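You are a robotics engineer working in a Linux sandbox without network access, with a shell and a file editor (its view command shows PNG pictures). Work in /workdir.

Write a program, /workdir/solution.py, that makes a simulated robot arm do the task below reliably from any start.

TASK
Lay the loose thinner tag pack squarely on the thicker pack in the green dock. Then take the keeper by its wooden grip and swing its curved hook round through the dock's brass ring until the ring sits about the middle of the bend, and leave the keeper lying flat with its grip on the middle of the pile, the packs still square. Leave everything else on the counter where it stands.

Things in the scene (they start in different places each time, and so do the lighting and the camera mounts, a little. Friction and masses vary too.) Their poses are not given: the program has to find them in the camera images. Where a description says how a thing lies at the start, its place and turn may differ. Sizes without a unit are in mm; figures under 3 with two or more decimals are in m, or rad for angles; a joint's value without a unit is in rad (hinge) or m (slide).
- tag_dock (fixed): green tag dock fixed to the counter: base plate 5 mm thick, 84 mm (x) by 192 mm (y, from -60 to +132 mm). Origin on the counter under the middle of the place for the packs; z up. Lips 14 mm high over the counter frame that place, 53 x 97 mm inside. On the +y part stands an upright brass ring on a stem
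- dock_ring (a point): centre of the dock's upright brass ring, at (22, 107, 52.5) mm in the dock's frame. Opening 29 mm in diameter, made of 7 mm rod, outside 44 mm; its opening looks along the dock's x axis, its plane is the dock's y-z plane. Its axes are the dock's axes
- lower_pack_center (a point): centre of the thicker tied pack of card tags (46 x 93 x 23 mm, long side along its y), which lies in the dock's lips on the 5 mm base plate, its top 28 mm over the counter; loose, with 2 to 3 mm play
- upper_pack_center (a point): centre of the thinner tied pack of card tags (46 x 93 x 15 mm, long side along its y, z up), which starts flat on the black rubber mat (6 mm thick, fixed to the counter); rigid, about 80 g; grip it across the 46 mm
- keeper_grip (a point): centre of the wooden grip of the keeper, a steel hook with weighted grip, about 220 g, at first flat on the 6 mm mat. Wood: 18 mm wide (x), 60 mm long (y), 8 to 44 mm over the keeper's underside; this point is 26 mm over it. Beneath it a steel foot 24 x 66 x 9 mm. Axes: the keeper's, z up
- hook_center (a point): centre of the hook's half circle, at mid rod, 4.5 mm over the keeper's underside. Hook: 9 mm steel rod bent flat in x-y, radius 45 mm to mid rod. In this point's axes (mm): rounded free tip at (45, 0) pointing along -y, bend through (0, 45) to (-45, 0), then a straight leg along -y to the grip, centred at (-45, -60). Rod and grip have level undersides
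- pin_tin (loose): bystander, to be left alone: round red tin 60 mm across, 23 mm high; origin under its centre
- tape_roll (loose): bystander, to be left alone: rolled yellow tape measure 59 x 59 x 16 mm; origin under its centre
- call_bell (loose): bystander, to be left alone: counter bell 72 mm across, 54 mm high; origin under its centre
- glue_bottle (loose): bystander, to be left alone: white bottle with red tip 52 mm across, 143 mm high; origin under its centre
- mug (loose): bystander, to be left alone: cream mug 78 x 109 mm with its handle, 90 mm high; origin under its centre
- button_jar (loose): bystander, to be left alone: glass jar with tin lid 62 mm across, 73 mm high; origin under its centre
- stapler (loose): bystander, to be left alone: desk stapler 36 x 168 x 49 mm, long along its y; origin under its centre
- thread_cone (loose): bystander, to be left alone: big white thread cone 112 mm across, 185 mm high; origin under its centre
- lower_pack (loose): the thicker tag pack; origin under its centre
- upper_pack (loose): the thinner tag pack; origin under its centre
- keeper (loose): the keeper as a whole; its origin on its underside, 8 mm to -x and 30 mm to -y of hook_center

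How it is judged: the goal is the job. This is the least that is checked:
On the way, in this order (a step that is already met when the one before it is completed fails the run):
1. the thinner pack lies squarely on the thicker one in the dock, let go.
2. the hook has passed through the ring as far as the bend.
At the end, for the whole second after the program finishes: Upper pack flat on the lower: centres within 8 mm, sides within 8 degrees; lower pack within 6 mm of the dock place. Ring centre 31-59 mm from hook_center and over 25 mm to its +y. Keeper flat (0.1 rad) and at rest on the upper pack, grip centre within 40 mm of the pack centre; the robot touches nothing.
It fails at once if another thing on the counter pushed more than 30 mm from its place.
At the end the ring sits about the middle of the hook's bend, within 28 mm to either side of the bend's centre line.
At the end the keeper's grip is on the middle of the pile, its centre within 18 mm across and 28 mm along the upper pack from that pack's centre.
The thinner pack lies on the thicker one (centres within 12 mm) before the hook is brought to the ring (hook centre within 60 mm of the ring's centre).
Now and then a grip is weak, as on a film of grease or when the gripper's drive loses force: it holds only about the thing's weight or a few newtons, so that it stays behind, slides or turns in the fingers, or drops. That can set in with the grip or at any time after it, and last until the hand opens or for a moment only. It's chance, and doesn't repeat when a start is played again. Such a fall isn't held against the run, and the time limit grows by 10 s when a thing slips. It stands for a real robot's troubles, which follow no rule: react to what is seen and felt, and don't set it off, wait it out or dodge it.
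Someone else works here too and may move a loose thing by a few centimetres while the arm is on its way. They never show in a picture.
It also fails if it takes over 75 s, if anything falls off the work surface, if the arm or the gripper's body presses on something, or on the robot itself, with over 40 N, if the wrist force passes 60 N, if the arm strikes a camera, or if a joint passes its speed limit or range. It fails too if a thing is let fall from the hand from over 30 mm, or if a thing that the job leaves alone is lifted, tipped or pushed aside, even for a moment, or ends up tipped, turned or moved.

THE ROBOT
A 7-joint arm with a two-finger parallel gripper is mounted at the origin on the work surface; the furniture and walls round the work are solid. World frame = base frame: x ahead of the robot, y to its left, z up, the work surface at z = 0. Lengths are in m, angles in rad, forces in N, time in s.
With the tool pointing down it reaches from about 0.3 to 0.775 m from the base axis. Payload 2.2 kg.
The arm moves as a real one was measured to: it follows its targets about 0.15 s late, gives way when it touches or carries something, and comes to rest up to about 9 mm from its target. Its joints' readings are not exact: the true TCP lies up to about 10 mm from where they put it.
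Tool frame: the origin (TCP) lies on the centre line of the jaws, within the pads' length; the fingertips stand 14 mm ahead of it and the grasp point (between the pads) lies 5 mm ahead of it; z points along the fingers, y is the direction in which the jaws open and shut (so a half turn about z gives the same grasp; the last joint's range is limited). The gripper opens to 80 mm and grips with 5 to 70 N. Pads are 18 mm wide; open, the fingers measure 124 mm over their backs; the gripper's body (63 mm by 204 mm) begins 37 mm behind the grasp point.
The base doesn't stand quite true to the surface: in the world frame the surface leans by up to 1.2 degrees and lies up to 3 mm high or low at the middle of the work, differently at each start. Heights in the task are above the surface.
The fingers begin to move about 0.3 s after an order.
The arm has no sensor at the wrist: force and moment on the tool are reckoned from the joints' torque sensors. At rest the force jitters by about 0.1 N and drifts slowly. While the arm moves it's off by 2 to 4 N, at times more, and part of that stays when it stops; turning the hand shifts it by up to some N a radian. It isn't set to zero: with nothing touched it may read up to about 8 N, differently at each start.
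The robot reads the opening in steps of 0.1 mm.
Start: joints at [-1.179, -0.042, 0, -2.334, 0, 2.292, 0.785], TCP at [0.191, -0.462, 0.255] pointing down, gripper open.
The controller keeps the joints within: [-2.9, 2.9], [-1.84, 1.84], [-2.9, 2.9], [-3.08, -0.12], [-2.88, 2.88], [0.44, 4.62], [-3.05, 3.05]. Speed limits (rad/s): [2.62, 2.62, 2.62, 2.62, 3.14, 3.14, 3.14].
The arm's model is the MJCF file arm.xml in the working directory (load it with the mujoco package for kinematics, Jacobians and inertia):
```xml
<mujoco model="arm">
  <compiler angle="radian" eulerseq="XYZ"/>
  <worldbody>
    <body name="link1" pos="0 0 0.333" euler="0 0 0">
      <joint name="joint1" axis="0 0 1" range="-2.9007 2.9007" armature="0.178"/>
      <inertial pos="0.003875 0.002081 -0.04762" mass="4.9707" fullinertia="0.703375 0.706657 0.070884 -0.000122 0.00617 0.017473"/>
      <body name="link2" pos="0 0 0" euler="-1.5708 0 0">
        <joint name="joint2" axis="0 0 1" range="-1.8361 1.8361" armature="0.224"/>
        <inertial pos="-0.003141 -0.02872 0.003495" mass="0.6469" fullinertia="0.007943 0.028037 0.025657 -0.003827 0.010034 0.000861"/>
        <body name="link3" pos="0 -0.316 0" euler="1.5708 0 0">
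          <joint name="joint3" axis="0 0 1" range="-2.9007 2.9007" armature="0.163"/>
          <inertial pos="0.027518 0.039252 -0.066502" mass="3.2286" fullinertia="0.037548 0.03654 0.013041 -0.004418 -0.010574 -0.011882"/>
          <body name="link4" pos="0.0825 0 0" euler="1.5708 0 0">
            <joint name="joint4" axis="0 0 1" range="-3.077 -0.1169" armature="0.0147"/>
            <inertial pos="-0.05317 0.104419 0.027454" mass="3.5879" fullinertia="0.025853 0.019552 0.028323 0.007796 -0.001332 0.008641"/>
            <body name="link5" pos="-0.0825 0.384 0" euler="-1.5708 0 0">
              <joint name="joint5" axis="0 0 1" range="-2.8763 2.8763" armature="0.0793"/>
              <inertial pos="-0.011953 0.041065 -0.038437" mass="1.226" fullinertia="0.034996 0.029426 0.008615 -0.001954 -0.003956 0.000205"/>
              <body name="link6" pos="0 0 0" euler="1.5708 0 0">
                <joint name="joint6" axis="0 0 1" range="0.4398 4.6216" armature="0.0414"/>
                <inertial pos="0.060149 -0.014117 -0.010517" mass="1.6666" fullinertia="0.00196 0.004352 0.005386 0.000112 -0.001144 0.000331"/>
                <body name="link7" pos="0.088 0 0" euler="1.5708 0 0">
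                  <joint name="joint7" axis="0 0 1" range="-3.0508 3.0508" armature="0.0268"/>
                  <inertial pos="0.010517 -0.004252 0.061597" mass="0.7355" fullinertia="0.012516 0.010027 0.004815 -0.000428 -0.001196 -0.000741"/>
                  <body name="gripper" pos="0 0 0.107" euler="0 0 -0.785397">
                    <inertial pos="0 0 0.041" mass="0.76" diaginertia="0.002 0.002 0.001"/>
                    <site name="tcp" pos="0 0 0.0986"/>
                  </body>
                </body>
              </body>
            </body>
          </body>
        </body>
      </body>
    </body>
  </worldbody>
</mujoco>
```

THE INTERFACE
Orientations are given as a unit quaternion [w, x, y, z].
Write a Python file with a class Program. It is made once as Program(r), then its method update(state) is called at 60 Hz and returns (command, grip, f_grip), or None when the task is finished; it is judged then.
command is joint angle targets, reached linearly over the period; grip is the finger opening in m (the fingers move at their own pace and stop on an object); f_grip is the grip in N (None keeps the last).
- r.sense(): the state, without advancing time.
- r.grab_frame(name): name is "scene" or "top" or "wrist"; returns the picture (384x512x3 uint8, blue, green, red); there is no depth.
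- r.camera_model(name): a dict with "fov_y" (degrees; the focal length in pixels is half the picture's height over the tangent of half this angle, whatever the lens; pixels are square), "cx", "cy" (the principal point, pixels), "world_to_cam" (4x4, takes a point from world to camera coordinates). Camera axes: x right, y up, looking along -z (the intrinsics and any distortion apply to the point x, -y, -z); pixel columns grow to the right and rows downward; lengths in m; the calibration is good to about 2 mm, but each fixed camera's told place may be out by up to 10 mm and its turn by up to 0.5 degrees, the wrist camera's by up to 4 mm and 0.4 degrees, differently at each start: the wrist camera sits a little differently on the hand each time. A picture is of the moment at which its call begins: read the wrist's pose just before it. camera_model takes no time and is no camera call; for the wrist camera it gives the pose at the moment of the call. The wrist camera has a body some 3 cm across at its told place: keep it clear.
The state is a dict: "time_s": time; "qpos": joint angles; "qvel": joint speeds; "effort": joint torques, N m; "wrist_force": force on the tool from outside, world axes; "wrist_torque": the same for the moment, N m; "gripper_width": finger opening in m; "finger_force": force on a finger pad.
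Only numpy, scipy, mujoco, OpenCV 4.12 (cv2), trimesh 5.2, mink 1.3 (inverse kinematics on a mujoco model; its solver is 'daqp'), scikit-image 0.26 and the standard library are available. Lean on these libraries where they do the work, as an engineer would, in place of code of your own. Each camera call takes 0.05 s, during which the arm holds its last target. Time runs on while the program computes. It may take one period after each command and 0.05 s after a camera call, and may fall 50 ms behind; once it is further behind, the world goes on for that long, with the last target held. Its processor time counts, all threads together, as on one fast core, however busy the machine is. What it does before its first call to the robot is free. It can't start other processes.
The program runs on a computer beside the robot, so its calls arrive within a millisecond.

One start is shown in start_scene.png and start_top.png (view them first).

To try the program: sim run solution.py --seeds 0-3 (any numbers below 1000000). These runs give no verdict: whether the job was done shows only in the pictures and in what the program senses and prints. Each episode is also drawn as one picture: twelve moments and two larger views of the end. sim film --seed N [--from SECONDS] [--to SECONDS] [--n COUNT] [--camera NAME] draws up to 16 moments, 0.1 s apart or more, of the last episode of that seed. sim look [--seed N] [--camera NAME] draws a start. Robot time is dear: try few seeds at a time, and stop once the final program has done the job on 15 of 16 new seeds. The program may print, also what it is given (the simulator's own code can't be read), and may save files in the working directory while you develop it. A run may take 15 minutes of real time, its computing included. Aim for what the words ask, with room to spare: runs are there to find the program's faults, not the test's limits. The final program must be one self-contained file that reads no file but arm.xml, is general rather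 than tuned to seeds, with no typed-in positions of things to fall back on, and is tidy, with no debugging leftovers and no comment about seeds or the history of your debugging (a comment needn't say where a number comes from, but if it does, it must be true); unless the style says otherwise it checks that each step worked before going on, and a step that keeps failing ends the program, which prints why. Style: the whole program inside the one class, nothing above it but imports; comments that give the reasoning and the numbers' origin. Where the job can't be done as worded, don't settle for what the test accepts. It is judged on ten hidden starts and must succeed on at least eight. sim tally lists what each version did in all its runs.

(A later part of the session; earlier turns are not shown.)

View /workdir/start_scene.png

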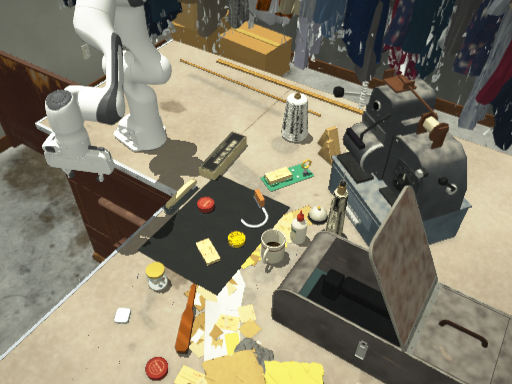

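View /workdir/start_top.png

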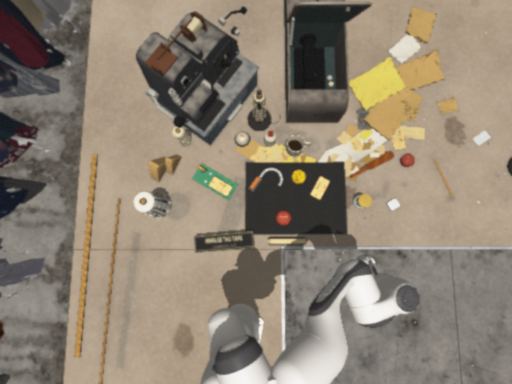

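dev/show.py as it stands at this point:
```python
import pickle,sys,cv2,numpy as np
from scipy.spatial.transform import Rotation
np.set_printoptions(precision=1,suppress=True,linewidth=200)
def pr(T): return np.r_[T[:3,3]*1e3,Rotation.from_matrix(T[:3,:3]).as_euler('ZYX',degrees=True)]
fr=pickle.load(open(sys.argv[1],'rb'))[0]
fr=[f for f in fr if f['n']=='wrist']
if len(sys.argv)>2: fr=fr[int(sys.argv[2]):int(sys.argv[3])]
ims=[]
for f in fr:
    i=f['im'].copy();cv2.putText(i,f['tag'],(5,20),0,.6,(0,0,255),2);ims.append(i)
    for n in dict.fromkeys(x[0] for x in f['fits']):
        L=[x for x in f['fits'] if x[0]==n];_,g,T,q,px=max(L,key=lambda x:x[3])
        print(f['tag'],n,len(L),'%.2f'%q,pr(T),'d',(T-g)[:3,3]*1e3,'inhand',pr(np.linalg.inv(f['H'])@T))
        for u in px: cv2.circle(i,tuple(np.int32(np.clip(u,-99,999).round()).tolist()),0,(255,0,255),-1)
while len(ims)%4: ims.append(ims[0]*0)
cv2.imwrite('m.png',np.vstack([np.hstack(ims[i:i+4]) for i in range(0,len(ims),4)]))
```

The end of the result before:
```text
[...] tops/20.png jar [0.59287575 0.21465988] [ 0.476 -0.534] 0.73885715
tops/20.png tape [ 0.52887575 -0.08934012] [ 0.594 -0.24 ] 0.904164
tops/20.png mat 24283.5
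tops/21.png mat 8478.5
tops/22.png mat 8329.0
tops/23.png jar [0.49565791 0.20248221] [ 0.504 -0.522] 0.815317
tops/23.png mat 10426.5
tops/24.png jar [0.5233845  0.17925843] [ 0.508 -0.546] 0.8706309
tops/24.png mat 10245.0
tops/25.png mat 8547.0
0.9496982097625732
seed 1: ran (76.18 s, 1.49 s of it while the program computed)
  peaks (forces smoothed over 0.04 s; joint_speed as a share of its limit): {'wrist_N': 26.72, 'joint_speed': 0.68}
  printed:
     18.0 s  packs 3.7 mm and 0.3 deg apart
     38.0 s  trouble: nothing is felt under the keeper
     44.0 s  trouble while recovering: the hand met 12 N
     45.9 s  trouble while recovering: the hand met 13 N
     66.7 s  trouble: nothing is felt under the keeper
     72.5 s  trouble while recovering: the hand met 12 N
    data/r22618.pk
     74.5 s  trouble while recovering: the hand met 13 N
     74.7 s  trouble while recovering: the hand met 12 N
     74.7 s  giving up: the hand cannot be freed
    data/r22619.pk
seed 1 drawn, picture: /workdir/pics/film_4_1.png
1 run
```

```bash
cd /workdir; python dev/show.py data/r22619.pk 0 20; cat > dev/lg.py <<'E'
import pickle,sys,numpy as np
from scipy.spatial.transform import Rotation
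np.set_printoptions(precision=1,suppress=True,linewidth=200)
log=pickle.load(open(sys.argv[1],'rb'))[1];a,b,k=float(sys.argv[2]),float(sys.argv[3]),int(sys.argv[4])
for s in [s for s in log if a<=s['time_s']<=b and s['H'] is not None][::k]:
    t=s['target'];e=Rotation.from_matrix(s['H'][:3,:3]@Rotation.from_euler('ZYX',t[3:]).as_matrix().T).as_rotvec(degrees=True)
    print('%.2f'%s['time_s'],t[:3]*1e3,np.degrees(t[3:]),'e',(s['H'][:3,3]-t[:3])*1e3,e,'F',s['wrist_force'],'w %.1f f %.1f'%(s['gripper_width']*1e3,s['finger_force']))
E
python dev/lg.py data/r22619.pk 6 17 4;python dev/lg.py data/r22619.pk 29 38 4
```

View /workdir/m.png

```text
measure_dock 4.0 dock 1 0.91 [541.5 186.8   4.9  30.7   0.4  -0.3] d [-0.5 -1.2  4.9] inhand [ -21.2   -0.5 -153.3  -92.     0.2   -0.3]
measure_dock 4.0 lower 1 1.00 [541.6 186.2   9.3  30.6   0.4  -0.3] d [ 0.  -0.7 -0.6] inhand [ -21.8   -0.1 -148.9  -92.     0.2   -0.3]
find 6.0 upper 1 1.00 [ 601.3 -173.6    8.3   93.8    0.1    0.2] d [-2.1 -3.3  2.3] inhand [   1.3    1.7 -152.7  -86.5    0.2    0.1]
pick 6.9 upper 1 0.98 [ 601.5 -171.1   10.1   94.1    0.2    0.2] d [0.2 2.5 1.9] inhand [ -4.5   1.5 -58.2 -89.4   1.   -1.2]
pick 9.7 upper 1 0.91 [ 601.4 -169.9   10.3   94.1    0.2    0.3] d [-0.1  1.2  0.2] inhand [  1.3  -2.  -15.7 -89.9  -0.1   0.1]
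pick 11.1 upper 1 1.00 [ 602.5 -173.6   34.8   94.2    0.2    0.1] d [ 0.4 -2.8  0.1] inhand [ -0.6   2.8 -18.5 -89.8  -0.1   0.1]
stack 13.6 upper 19 0.70 [541.8 185.7 102.   30.6   0.5  13.9] d [-1.  -2.1 -5.8] inhand [  2.6   1.9 -24.  -89.8  -0.1  14.4]
inspect_pile 18.0 dock 1 0.85 [540.4 186.3   3.7  30.7   0.4  -0.4] d [-1.2 -0.5 -1.2] inhand [  44.3  -27.3 -136.4  -90.3   -0.8   -0.9]
inspect_pile 18.0 upper 1 1.00 [541.9 182.5  30.9  30.3   0.2  -0.6] d [-0.9 -3.3 -5.8] inhand [  40.4  -26.  -109.2  -90.7   -1.1   -1.1]
find 20.8 keeper 1 1.00 [ 494.8 -220.1   12.6 -133.6   -0.1    0.3] d [-4.5  2.2  6.6] inhand [ -21.8   -1.7 -146.3  -87.9   -0.6    0.4]
pick 21.6 keeper 1 1.00 [ 495.1 -218.6   13.5 -133.4    0.2    0.4] d [0.3 1.5 0.9] inhand [ -9.5   7.9 -69.1 -88.2   1.1   2.1]
pick 24.4 keeper 1 1.00 [ 494.9 -217.6   13.1 -133.2    0.1    0.4] d [-0.2  1.  -0.4] inhand [-18.1   3.1 -29.8 -89.8  -0.2  -0.3]
pick 25.9 keeper 1 1.00 [ 495.3 -218.9   36.3 -133.1    0.2    0.4] d [-0.3 -0.1 -0.1] inhand [-16.1   2.5 -31.8 -89.7  -0.1  -0.4]
hook_in 29.8 keeper 1 0.96 [576.5 219.5  97.8 111.    1.3   0.4] d [ 0.  -0.3 -0.3] inhand [-16.    2.8 -32.1 -89.7   0.4  -0.5]
hook_in 29.8 dock 1 0.79 [546.2 188.2   4.6  30.7   0.5  -0.5] d [5.8 1.8 0.9] inhand [  22.    19.8 -126.2 -170.1   -0.5    0.2]
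swing 30.9 keeper 1 1.00 [584.3 222.5  52.5 110.7   1.1  -0.1] d [-0.1 -0.1  0.2] inhand [-15.9   2.9 -31.9 -89.8   0.6  -0.4]
swing 30.9 dock 1 0.65 [545.1 189.3   4.9  30.7   0.7  -0.5] d [-1.   1.1  0.3] inhand [  32.1   19.9  -79.9 -169.8    0.3   -0.1]
swing 33.4 keeper 1 0.95 [598.6 218.   53.8  99.    0.9   0.7] d [-0.1 -0.1  0.1] inhand [-15.8   3.  -31.8 -89.9   0.7  -0.5]
swing 33.4 dock 1 0.72 [544.9 188.2   4.4  30.8   0.7  -0.7] d [-0.3 -1.1 -0.6] inhand [  40.8   24.   -82.4 -158.1   -0.4   -1. ]
swing 35.1 keeper 1 0.90 [574.4 191.8  54.3  69.8   0.9  -0.2] d [ 0.1 -0.   0.1] inhand [-15.9   3.  -31.7 -89.8   0.7  -0.6]
swing 35.1 dock 1 0.79 [543.  187.7   4.3  30.8   0.9  -0.6] d [-1.9 -0.4 -0. ] inhand [  11.8   17.5  -81.8 -128.8    0.5   -0.8]
hook_in 36.8 keeper 1 0.93 [543.9 183.6  54.2  41.9   0.7  -0.4] d [-0.1 -0.1  0. ] inhand [-15.9   3.1 -31.6 -89.9   0.7  -0.7]
hook_in 36.8 dock 1 0.90 [541.4 188.    4.3  30.8   0.8  -0.6] d [-1.6  0.3 -0. ] inhand [ -11.3    2.   -81.5 -101.     0.8   -1. ]
find 50.0 keeper 19 1.00 [434.9  64.1  21.3  88.2   3.6  25.8] d [-9.4 -0.7 14. ] inhand [ -13.4   -0.9 -147.5  -88.4    3.4   25.4]
pick 52.2 keeper 1 1.00 [434.8  61.8  19.8  88.2   4.2  25.8] d [-0.1 -2.2 -1.5] inhand [-16.6   5.  -82.1 -90.1   0.6  -0.4]
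pick 54.9 keeper 1 1.00 [434.7  63.4  20.3  88.5   4.4  25.9] d [-0.1  1.6  0.5] inhand [-14.    1.1 -30.2 -89.8   0.3   0.5]
pick 56.4 keeper 1 0.99 [434.8  62.2  46.   87.9   3.9  25.7] d [-0.1  0.3  0.4] inhand [-15.1   2.4 -29.5 -90.2  -0.3   0.4]
6.03 [ 603.3 -170.3  159.9] [180.  -0.   0.] e [-0.4 -1.8  1.1] [0.1 0.1 0.3] F [-9.   0.1 -0.4] w 70.0 f 0.0
6.28 [ 602.9 -171.   140.1] [180.9  -0.    0. ] e [-0.2  0.6 18.4] [ 0.3  0.3 -0.5] F [-9.1 -0.   0.8] w 70.0 f 0.0
6.47 [ 602.1 -172.4  102.5] [182.6  -0.1   0.1] e [-3.2  3.4 34.9] [ 0.8  1.5 -1.7] F [-7.3  0.   1. ] w 68.3 f 0.0
6.67 [ 601.5 -173.4   77.9] [183.8  -0.2   0.1] e [-5.   4.4 13.8] [ 0.9  1.8 -1.4] F [-7.   0.6 -0.3] w 68.0 f 0.0
6.88 [ 601.5 -173.4   76.8] [183.8  -0.2   0.1] e [-4.1  3.1 -8.6] [ 0.9  1.5 -0.4] F [-7.4  0.8 -1.3] w 68.0 f 0.0
7.12 [ 601.6 -171.8   64.6] [184.   -0.2   0.2] e [ 4.2 -1.1  9.7] [ 0.6  0.3 -0.2] F [-7.1 -0.  -0.5] w 68.0 f 0.0
7.33 [ 601.7 -170.9   58.6] [184.1  -0.2   0.2] e [ 1.5 -1.1 10.5] [ 0.5  0.  -0.1] F [-6.9 -0.3  0.7] w 68.0 f 0.0
7.53 [ 601.7 -170.9   58.6] [184.1  -0.2   0.2] e [-1.8 -0.3  0. ] [ 0.4 -0.1  0. ] F [-8.  -0.3  0.3] w 68.0 f 0.0
7.72 [ 601.7 -170.9   58.6] [184.1  -0.2   0.2] e [-1.5  0.3 -2.2] [ 0.2 -0.2  0.3] F [-7.3 -0.5  0.5] w 68.0 f 0.0
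7.92 [ 601.7 -170.9   58.5] [184.1  -0.2   0.2] e [-0.4  0.6 -1.4] [-0.  -0.3  0.4] F [-7.8 -0.6  0.1] w 68.0 f 0.0
8.12 [ 601.7 -171.    52.7] [184.1  -0.2   0.2] e [ 0.8 -0.3  5.5] [-0.2 -0.4  0.5] F [-7.4 -0.4  0.2] w 68.0 f 0.0
8.32 [ 601.6 -171.    41.7] [184.1  -0.2   0.2] e [-0.8 -0.2 13.1] [-0.1 -0.1  0.4] F [-6.8 -0.7  1.5] w 68.0 f 0.0
8.53 [ 601.6 -171.    31.7] [184.1  -0.2   0.2] e [-4.1  0.8  8.8] [0.1 0.6 0.3] F [-7.8 -0.1  0.7] w 68.0 f 0.0
8.72 [ 601.6 -171.    28.6] [184.1  -0.2   0.2] e [-1.3  0.  -1.3] [-0.   0.3  0.1] F [-8.3 -0.1  0. ] w 68.0 f 0.0
8.93 [ 601.6 -171.    28.6] [184.1  -0.2   0.2] e [ 2.7 -1.1 -2.7] [-0.2 -0.2 -0.1] F [-8.8  0.2  0.2] w 68.0 f 0.0
9.12 [ 601.6 -171.    28.6] [184.1  -0.2   0.2] e [ 4.1 -1.5 -1.7] [-0.2 -0.3 -0.1] F [-8.8  0.2 -0.6] w 68.0 f 0.0
9.32 [ 601.6 -171.    28.6] [184.1  -0.2   0.2] e [ 4.1 -1.5 -1.8] [-0.2 -0.3 -0.1] F [-8.8  0.3 -0.5] w 68.0 f 0.0
9.53 [ 601.6 -171.    28.6] [184.1  -0.2   0.2] e [ 2.9 -1.2 -2.6] [-0.2 -0.2 -0.1] F [-8.1 -0.  -0.2] w 68.0 f 0.0
9.78 [ 601.6 -171.    28.6] [184.1  -0.2   0.2] e [ 0.9 -0.6 -1.8] [-0.1 -0.1 -0.1] F [-7.9  0.1 -0.2] w 68.0 f 0.0
9.97 [ 601.6 -171.    28.6] [184.1  -0.2   0.2] e [-0.1 -0.2  0.5] [-0.1 -0.1 -0.1] F [-8.2 -0.2 -0.9] w 68.0 f 0.0
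10.18 [ 601.6 -171.    28.6] [184.1  -0.2   0.2] e [-0.6 -0.1  0.3] [-0.1 -0.1 -0.1] F [-7.8 -0.3 -0.6] w 60.3 f 0.0
10.38 [ 601.6 -171.    28.6] [184.1  -0.2   0.2] e [-0.5  0.5  0.3] [-0.1 -0.1 -0. ] F [-7.7 -0.2 -0.4] w 45.4 f 60.0
10.57 [ 601.6 -171.    34.8] [184.1  -0.2   0.2] e [-0.5  0.5 -5.8] [-0.1 -0.1 -0. ] F [-7.8 -0.5 -1.1] w 45.4 f 60.0
10.78 [ 601.6 -171.    47.9] [184.1  -0.2   0.2] e [  2.   -0.2 -13.5] [-0.2 -0.5 -0. ] F [-8.3 -0.5 -2.2] w 45.4 f 60.0
10.97 [ 601.6 -171.    48.6] [184.1  -0.2   0.2] e [ 3.4 -0.6  1. ] [-0.3 -0.8 -0. ] F [-6.6 -0.  -1.5] w 45.4 f 60.0
11.22 [ 601.6 -171.    54. ] [184.1  -0.2   0.2] e [-2.6  1.1 -2.1] [-0.1  0.1 -0.1] F [-6.4 -0.6 -1.8] w 45.4 f 60.0
11.43 [ 601.6 -171.    96.1] [184.1  -0.2   0.2] e [ -2.1   0.9 -40. ] [-0.1 -0.  -0.1] F [-7.1 -0.7 -4.6] w 45.4 f 60.0
11.62 [ 601.6 -171.   123.5] [184.1  -0.2   0.2] e [  4.8  -1.2 -22.6] [-0.2 -0.5 -0.1] F [-6.9 -0.7 -3.1] w 45.4 f 60.0
11.82 [ 599.5 -158.2  123.5] [181.8  -0.2   0.2] e [  3.6 -13.1  12.5] [-0.1 -0.1  2.2] F [-7.3 -1.3 -0.9] w 45.4 f 60.0
12.03 [ 593.6 -121.4  123.5] [175.3  -0.1   0.2] e [ -1.7 -33.1  -0.2] [0.8 1.7 6.5] F [-7.3 -3.2 -1.8] w 45.4 f 60.0
12.22 [584.7 -65.9 123.5] [165.5  -0.    0.3] e [  6.1 -41.8 -10.4] [ 1.2  2.1 10.4] F [-7.6 -0.5 -1.4] w 45.4 f 60.0
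12.43 [574.1   0.2 123.5] [153.7   0.1   0.4] e [ 10.1 -45.4 -10.1] [ 1.1  2.1 13. ] F [-7.5  0.2 -0.3] w 45.4 f 60.0
12.62 [563.3  67.5 123.5] [141.8   0.2   0.4] e [  7.4 -45.2  -7.6] [ 0.9  2.  13.6] F [-7.4  2.5 -1. ] w 45.4 f 60.0
12.82 [553.8 126.5 123.5] [131.4   0.3   0.5] e [  3.1 -37.3  -6.8] [ 0.7  1.9 12.3] F [-6.9  2.7 -1.5] w 45.4 f 60.0
13.03 [547.1 168.5 123.5] [123.9   0.4   0.5] e [ -1.9 -24.4  -6.4] [0.5 1.7 9.4] F [-6.6  3.1 -0.7] w 45.4 f 60.0
13.22 [544.  187.7 123.5] [120.5   0.5   0.6] e [-7.9 -8.1 -5.3] [0.3 1.4 5.2] F [-7.   4.6 -1.3] w 45.4 f 60.0
13.43 [543.8 188.5 123.5] [120.4   0.5   0.6] e [-5.9  1.9 -1.1] [0.1 0.6 1.5] F [-6.5  5.5 -1.3] w 45.4 f 60.0
13.68 [543.8 188.5 123.3] [120.4   0.5   0.6] e [ 1.7 -4.7  3.1] [-0.1 -0.1 -0.2] F [-5.9  5.4 -1.3] w 45.4 f 60.0
13.88 [543.5 188.8 115.1] [120.4   2.4   0.5] e [ 0.9 -1.8 10.8] [ 1.4  0.8 -0.5] F [-5.4  5.4 -1.4] w 45.4 f 60.0
14.07 [542.9 189.4  97.8] [120.4   6.4   0.5] e [ 0.3  0.5 17.4] [ 2.9  2.  -0.2] F [-5.9  6.  -0.2] w 45.4 f 60.0
14.28 [542.2 190.   78.5] [120.5  10.9   0.5] e [-0.9  1.  14.7] [3.2 2.4 0.1] F [-6.3  6.  -1. ] w 45.4 f 60.0
14.47 [541.7 190.4  65. ] [120.5  14.1   0.5] e [-3.3  1.8  8.3] [2.3 1.8 0.2] F [-7.1  5.9 -2.6] w 45.4 f 60.0
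14.68 [541.6 190.5  62.2] [120.5  14.7   0.5] e [-4.8  1.9 -0.5] [0.6 0.6 0.2] F [-6.9  6.8 -2.8] w 45.4 f 60.0
14.88 [541.6 190.5  62.2] [120.5  14.7   0.5] e [-2.1  2.5 -0.1] [ 0.2 -0.2  0.1] F [-7.1  6.7 -3.2] w 45.4 f 60.0
15.07 [541.6 190.5  62.2] [120.5  14.7   0.5] e [0.  1.8 0.9] [ 0.1 -0.5  0.1] F [-7.4  6.6 -3.3] w 45.4 f 60.0
15.28 [541.6 190.5  61.3] [120.5  14.7   0.5] e [0.6 0.3 0.8] [ 0.  -0.4 -0.1] F [-7.6  6.7 -3.3] w 45.4 f 60.0
15.47 [541.6 190.5  57.7] [120.5  14.7   0.5] e [ 0.9 -0.5  3.4] [-0.  -0.3 -0.2] F [-7.6  6.  -0.6] w 45.4 f 60.0
15.68 [541.6 190.5  54.4] [120.5  14.7   0.5] e [ 1.  -0.6  6.2] [-0.1 -0.3 -0. ] F [-8.1  5.9  2. ] w 45.4 f 60.0
15.88 [541.6 190.5  54.4] [120.5  14.7   0.5] e [ 1.3 -0.6  5.9] [-0.2 -0.4  0.1] F [-8.7  6.1  3. ] w 45.4 f 60.0
16.07 [541.6 190.5  54.4] [120.5  14.7   0.5] e [ 0.6 -1.   4.1] [-0.2 -0.2  0.1] F [-7.4  5.9 -1.6] w 51.6 f 0.0
16.27 [541.6 190.5  54.5] [120.5  14.7   0.5] e [ 0.2 -1.2 -0.5] [-0.4  0.   0. ] F [-7.4  5.8 -1.7] w 67.0 f 0.0
16.48 [541.6 190.5  68.6] [120.5  14.7   0.5] e [  1.7  -0.6 -13.7] [-0.3 -0.1  0. ] F [-8.1  5.3 -2.3] w 68.0 f 0.0
16.68 [541.6 190.5  89.8] [120.5  14.7   0.5] e [  7.8   1.7 -25.9] [ 0.1 -1.1  0. ] F [-8.8  5.5 -3.3] w 68.0 f 0.0
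16.88 [541.6 190.5  99.5] [120.5  14.7   0.5] e [  9.7   2.2 -11.4] [-0.1 -1.7 -0.3] F [-6.5  6.  -2.4] w 68.0 f 0.0
29.02 [554.5 199.2 130.5] [191.   -0.7   0.6] e [ -6.4 -15.7   0.6] [  1.2  -1.8 -13.6] F [-7.   0.9 -2.7] w 17.8 f 27.4
29.23 [556.  212.5 130.5] [198.2  -0.7   0.6] e [ -3.8 -10.5  -5.3] [ 0.6 -0.9 -8.7] F [-6.8 -0.4 -3.5] w 17.8 f 27.4
29.43 [556.5 216.4 130.5] [200.4  -0.7   0.6] e [ 1.1 -2.1 -6.2] [ 0.1 -0.6 -3.2] F [-7.7 -1.6 -3.8] w 17.8 f 27.4
29.62 [556.5 216.4 130.5] [200.4  -0.7   0.6] e [ 5.6  1.3 -0.3] [-0.1 -0.5 -0.5] F [-6.7 -1.4 -3. ] w 17.8 f 27.4
29.88 [556.6 216.5 130. ] [200.4  -0.8   0.6] e [ 3.7  0.3 -0.2] [-0.4  0.2  0.5] F [-6.4 -1.5 -3.3] w 17.8 f 27.4
30.07 [558.1 217.  118.4] [200.4  -0.8   0.5] e [ 0.7 -0.8 10.2] [-0.6  0.3  0.6] F [-6.1 -1.4 -2.1] w 17.8 f 27.4
30.27 [560.6 217.9  99.5] [200.4  -0.9   0.3] e [-7.7 -4.  20.7] [-1.   1.1  0.6] F [-6.5 -0.5 -2. ] w 17.8 f 27.4
30.48 [562.3 218.5  86.9] [200.4  -0.9   0.2] e [-10.3  -4.9  10.8] [-1.1  1.1  0.7] F [-6.2  0.4 -2.6] w 17.8 f 27.4
30.68 [562.5 218.6  85.9] [200.4  -0.9   0.2] e [-3.9 -2.5 -5.8] [-0.8  0.3  0.7] F [-7.1 -0.2 -3.8] w 17.8 f 27.4
30.88 [562.5 218.6  85.9] [200.4  -0.9   0.2] e [ 5.1  0.9 -2.3] [-0.1 -0.5  0.3] F [-6.3 -0.8 -3.1] w 17.8 f 27.4
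31.12 [561.7 219.8  86. ] [200.5  -1.1   0. ] e [ 7.   1.7 -0.9] [ 0.2 -0.8 -0.3] F [-6.5 -1.5 -3.7] w 17.8 f 27.4
31.32 [561.7 219.8  86. ] [200.5  -1.1   0. ] e [ 4.7  2.4 -2.3] [ 0.3 -0.5 -0.4] F [-6.2 -1.4 -3.3] w 17.8 f 27.4
31.52 [561.7 219.8  86. ] [200.5  -1.1   0. ] e [ 1.8  1.3 -3.7] [ 0.2 -0.2 -0.4] F [-5.8 -1.4 -3.4] w 17.8 f 27.4
31.73 [561.7 219.8  86. ] [200.5  -1.1   0. ] e [ 0.4  0.7 -0.3] [ 0.2 -0.3 -0.4] F [-6.7 -1.3 -3.8] w 17.8 f 27.4
31.93 [564.8 220.9  85.9] [200.5  -1.1   0. ] e [-4.1 -1.   2.1] [ 0.2 -0.1 -0.3] F [-6.8 -1.  -4.1] w 17.8 f 27.4
32.12 [573.2 224.1  85.8] [200.5  -1.1   0. ] e [-12.3  -4.1   2.6] [ 0.1 -0.1 -0.1] F [-7.3 -1.2 -4.5] w 17.8 f 27.4
32.33 [581.9 226.3  85.7] [199.2  -1.1   0. ] e [-14.4  -3.8   7.2] [ 0.2 -0.1  1.4] F [-8.4 -1.8 -3. ] w 17.8 f 27.4
32.52 [580.4 221.1  85.8] [193.   -1.    0.1] e [-4.2  2.5  2.1] [0.1 0.4 6.5] F [-8.1 -0.4 -1.8] w 17.8 f 27.4
32.73 [579.2 218.2  85.9] [189.4  -0.9   0.1] e [ 0.1  0.2 -5.1] [-0.1  0.8  5.3] F [-8.2 -0.7 -2.1] w 17.8 f 27.4
32.92 [579.  217.8  85.9] [188.9  -0.9   0.1] e [ 2.9  0.4 -3.4] [-0.1  0.5  2.4] F [-8.2 -0.7 -2.7] w 17.8 f 27.4
33.12 [579.  217.8  85.9] [188.9  -0.9   0.1] e [ 3.4  0.5 -2.9] [-0.1  0.4  1. ] F [-8.8 -1.  -3.1] w 17.8 f 27.4
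33.33 [579.  217.8  85.9] [188.9  -0.9   0.1] e [ 4.2  0.9 -0.5] [-0.1  0.2  0.1] F [-8.4 -0.8 -2.7] w 17.8 f 27.4
33.58 [578.5 216.5  85.2] [188.4  -0.9   0.1] e [1.6 1.  2.2] [-0.1  0.4  0.1] F [-7.9 -0.6 -2.7] w 17.8 f 27.4
33.77 [577.1 214.   85.2] [185.1  -0.8   0.2] e [-0.6  2.2  0.4] [-0.1  0.6  2.8] F [-7.3 -0.4 -2.7] w 17.8 f 27.4
33.98 [574.4 210.1  85.3] [179.5  -0.8   0.2] e [ 0.9  4.9 -0.9] [-0.   0.3  5.4] F [-7.3 -0.1 -2.9] w 17.8 f 27.4
34.17 [570.5 206.   85.4] [172.8  -0.6   0.2] e [ 3.7  3.5 -0.6] [0.1 0.  6.5] F [-7.3  1.1 -3.2] w 17.8 f 27.4
34.38 [566.4 202.8  85.5] [166.4  -0.5   0.2] e [4.1 1.2 0. ] [0.1 0.  6.3] F [-7.5  0.7 -2.5] w 17.8 f 27.4
34.58 [563.1 200.9  85.5] [161.8  -0.5   0.2] e [1.9 0.9 0.3] [0.  0.  4.8] F [-7.5  1.5 -2. ] w 17.8 f 27.4
34.77 [561.7 200.2  85.5] [160.   -0.4   0.2] e [-0.3  0.3  0.3] [ 0.  -0.   2.2] F [-7.4  1.5 -3. ] w 17.8 f 27.4
34.98 [561.7 200.2  85.5] [159.9  -0.4   0.2] e [-1.   0.   0.5] [ 0.  -0.1  0.1] F [-6.8  1.7 -2.6] w 17.8 f 27.4
35.23 [560.  199.9  85.4] [159.9  -0.6   0.4] e [ 0.8 -0.1  0.6] [ 0.1 -0.3 -0.6] F [-7.   2.2 -2.5] w 17.8 f 27.4
35.42 [558.4 199.2  85.4] [157.7  -0.6   0.4] e [2.3 0.5 0.5] [ 0.1 -0.3  1.5] F [-7.   2.1 -2.3] w 17.8 f 27.4
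35.62 [554.5 198.   85.5] [152.8  -0.5   0.4] e [ 4.4  1.2 -0.9] [0.  0.  4.6] F [-7.   2.2 -2.4] w 17.8 f 27.4
35.83 [549.1 197.   85.5] [146.3  -0.4   0.4] e [ 5.1  1.  -2.1] [-0.1  0.5  6.4] F [-7.   3.5 -2.3] w 17.8 f 27.4
36.02 [543.5 196.8  85.6] [139.8  -0.3   0.3] e [ 4.6  0.3 -0.3] [0.  0.4 6.7] F [-6.8  3.2 -1.9] w 17.8 f 27.4
36.23 [539.  197.3  85.6] [134.7  -0.2   0.3] e [ 2.3 -0.7  1. ] [0.2 0.2 5.4] F [-7.1  4.  -2.7] w 17.8 f 27.4
36.42 [536.8 197.7  85.6] [132.3  -0.1   0.3] e [-0.1 -1.   0.6] [ 0.3 -0.   2.9] F [-6.7  3.9 -2.4] w 17.8 f 27.4
36.62 [536.7 197.7  85.6] [132.2  -0.1   0.3] e [-0.9 -0.7  0.3] [ 0.4 -0.1  0.5] F [-6.2  3.8 -3.2] w 17.8 f 27.4
36.88 [536.2 197.8  85.4] [132.2  -0.2   0.2] e [-0.6  0.1  0.5] [ 0.3 -0.1 -0.5] F [-6.5  3.4 -3.1] w 17.8 f 27.4
37.08 [535.1 197.8  82.7] [132.2  -0.3   0.2] e [0.  1.1 3.2] [ 0.2 -0.1 -0.6] F [-6.4  3.  -2.8] w 17.8 f 27.4
37.27 [535.1 197.8  79.1] [132.2  -0.3   0.2] e [-0.9  0.9  6.1] [ 0.1 -0.  -0.6] F [-6.3  3.4 -2.8] w 17.8 f 27.4
37.48 [535.1 197.8  75.5] [132.2  -0.3   0.2] e [-2.6  0.3  8.3] [ 0.1  0.1 -0.6] F [-6.   3.6 -2.9] w 17.8 f 27.4
37.67 [535.1 197.8  71.9] [132.2  -0.3   0.2] e [-3.6 -0.  10. ] [ 0.1  0.1 -0.6] F [-6.1  3.8 -2.8] w 17.8 f 27.4
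37.88 [535.1 197.8  68.3] [132.2  -0.3   0.2] e [-3.7 -0.  10.8] [ 0.1  0.1 -0.6] F [-6.9  3.8 -0.8] w 17.8 f 27.4
```

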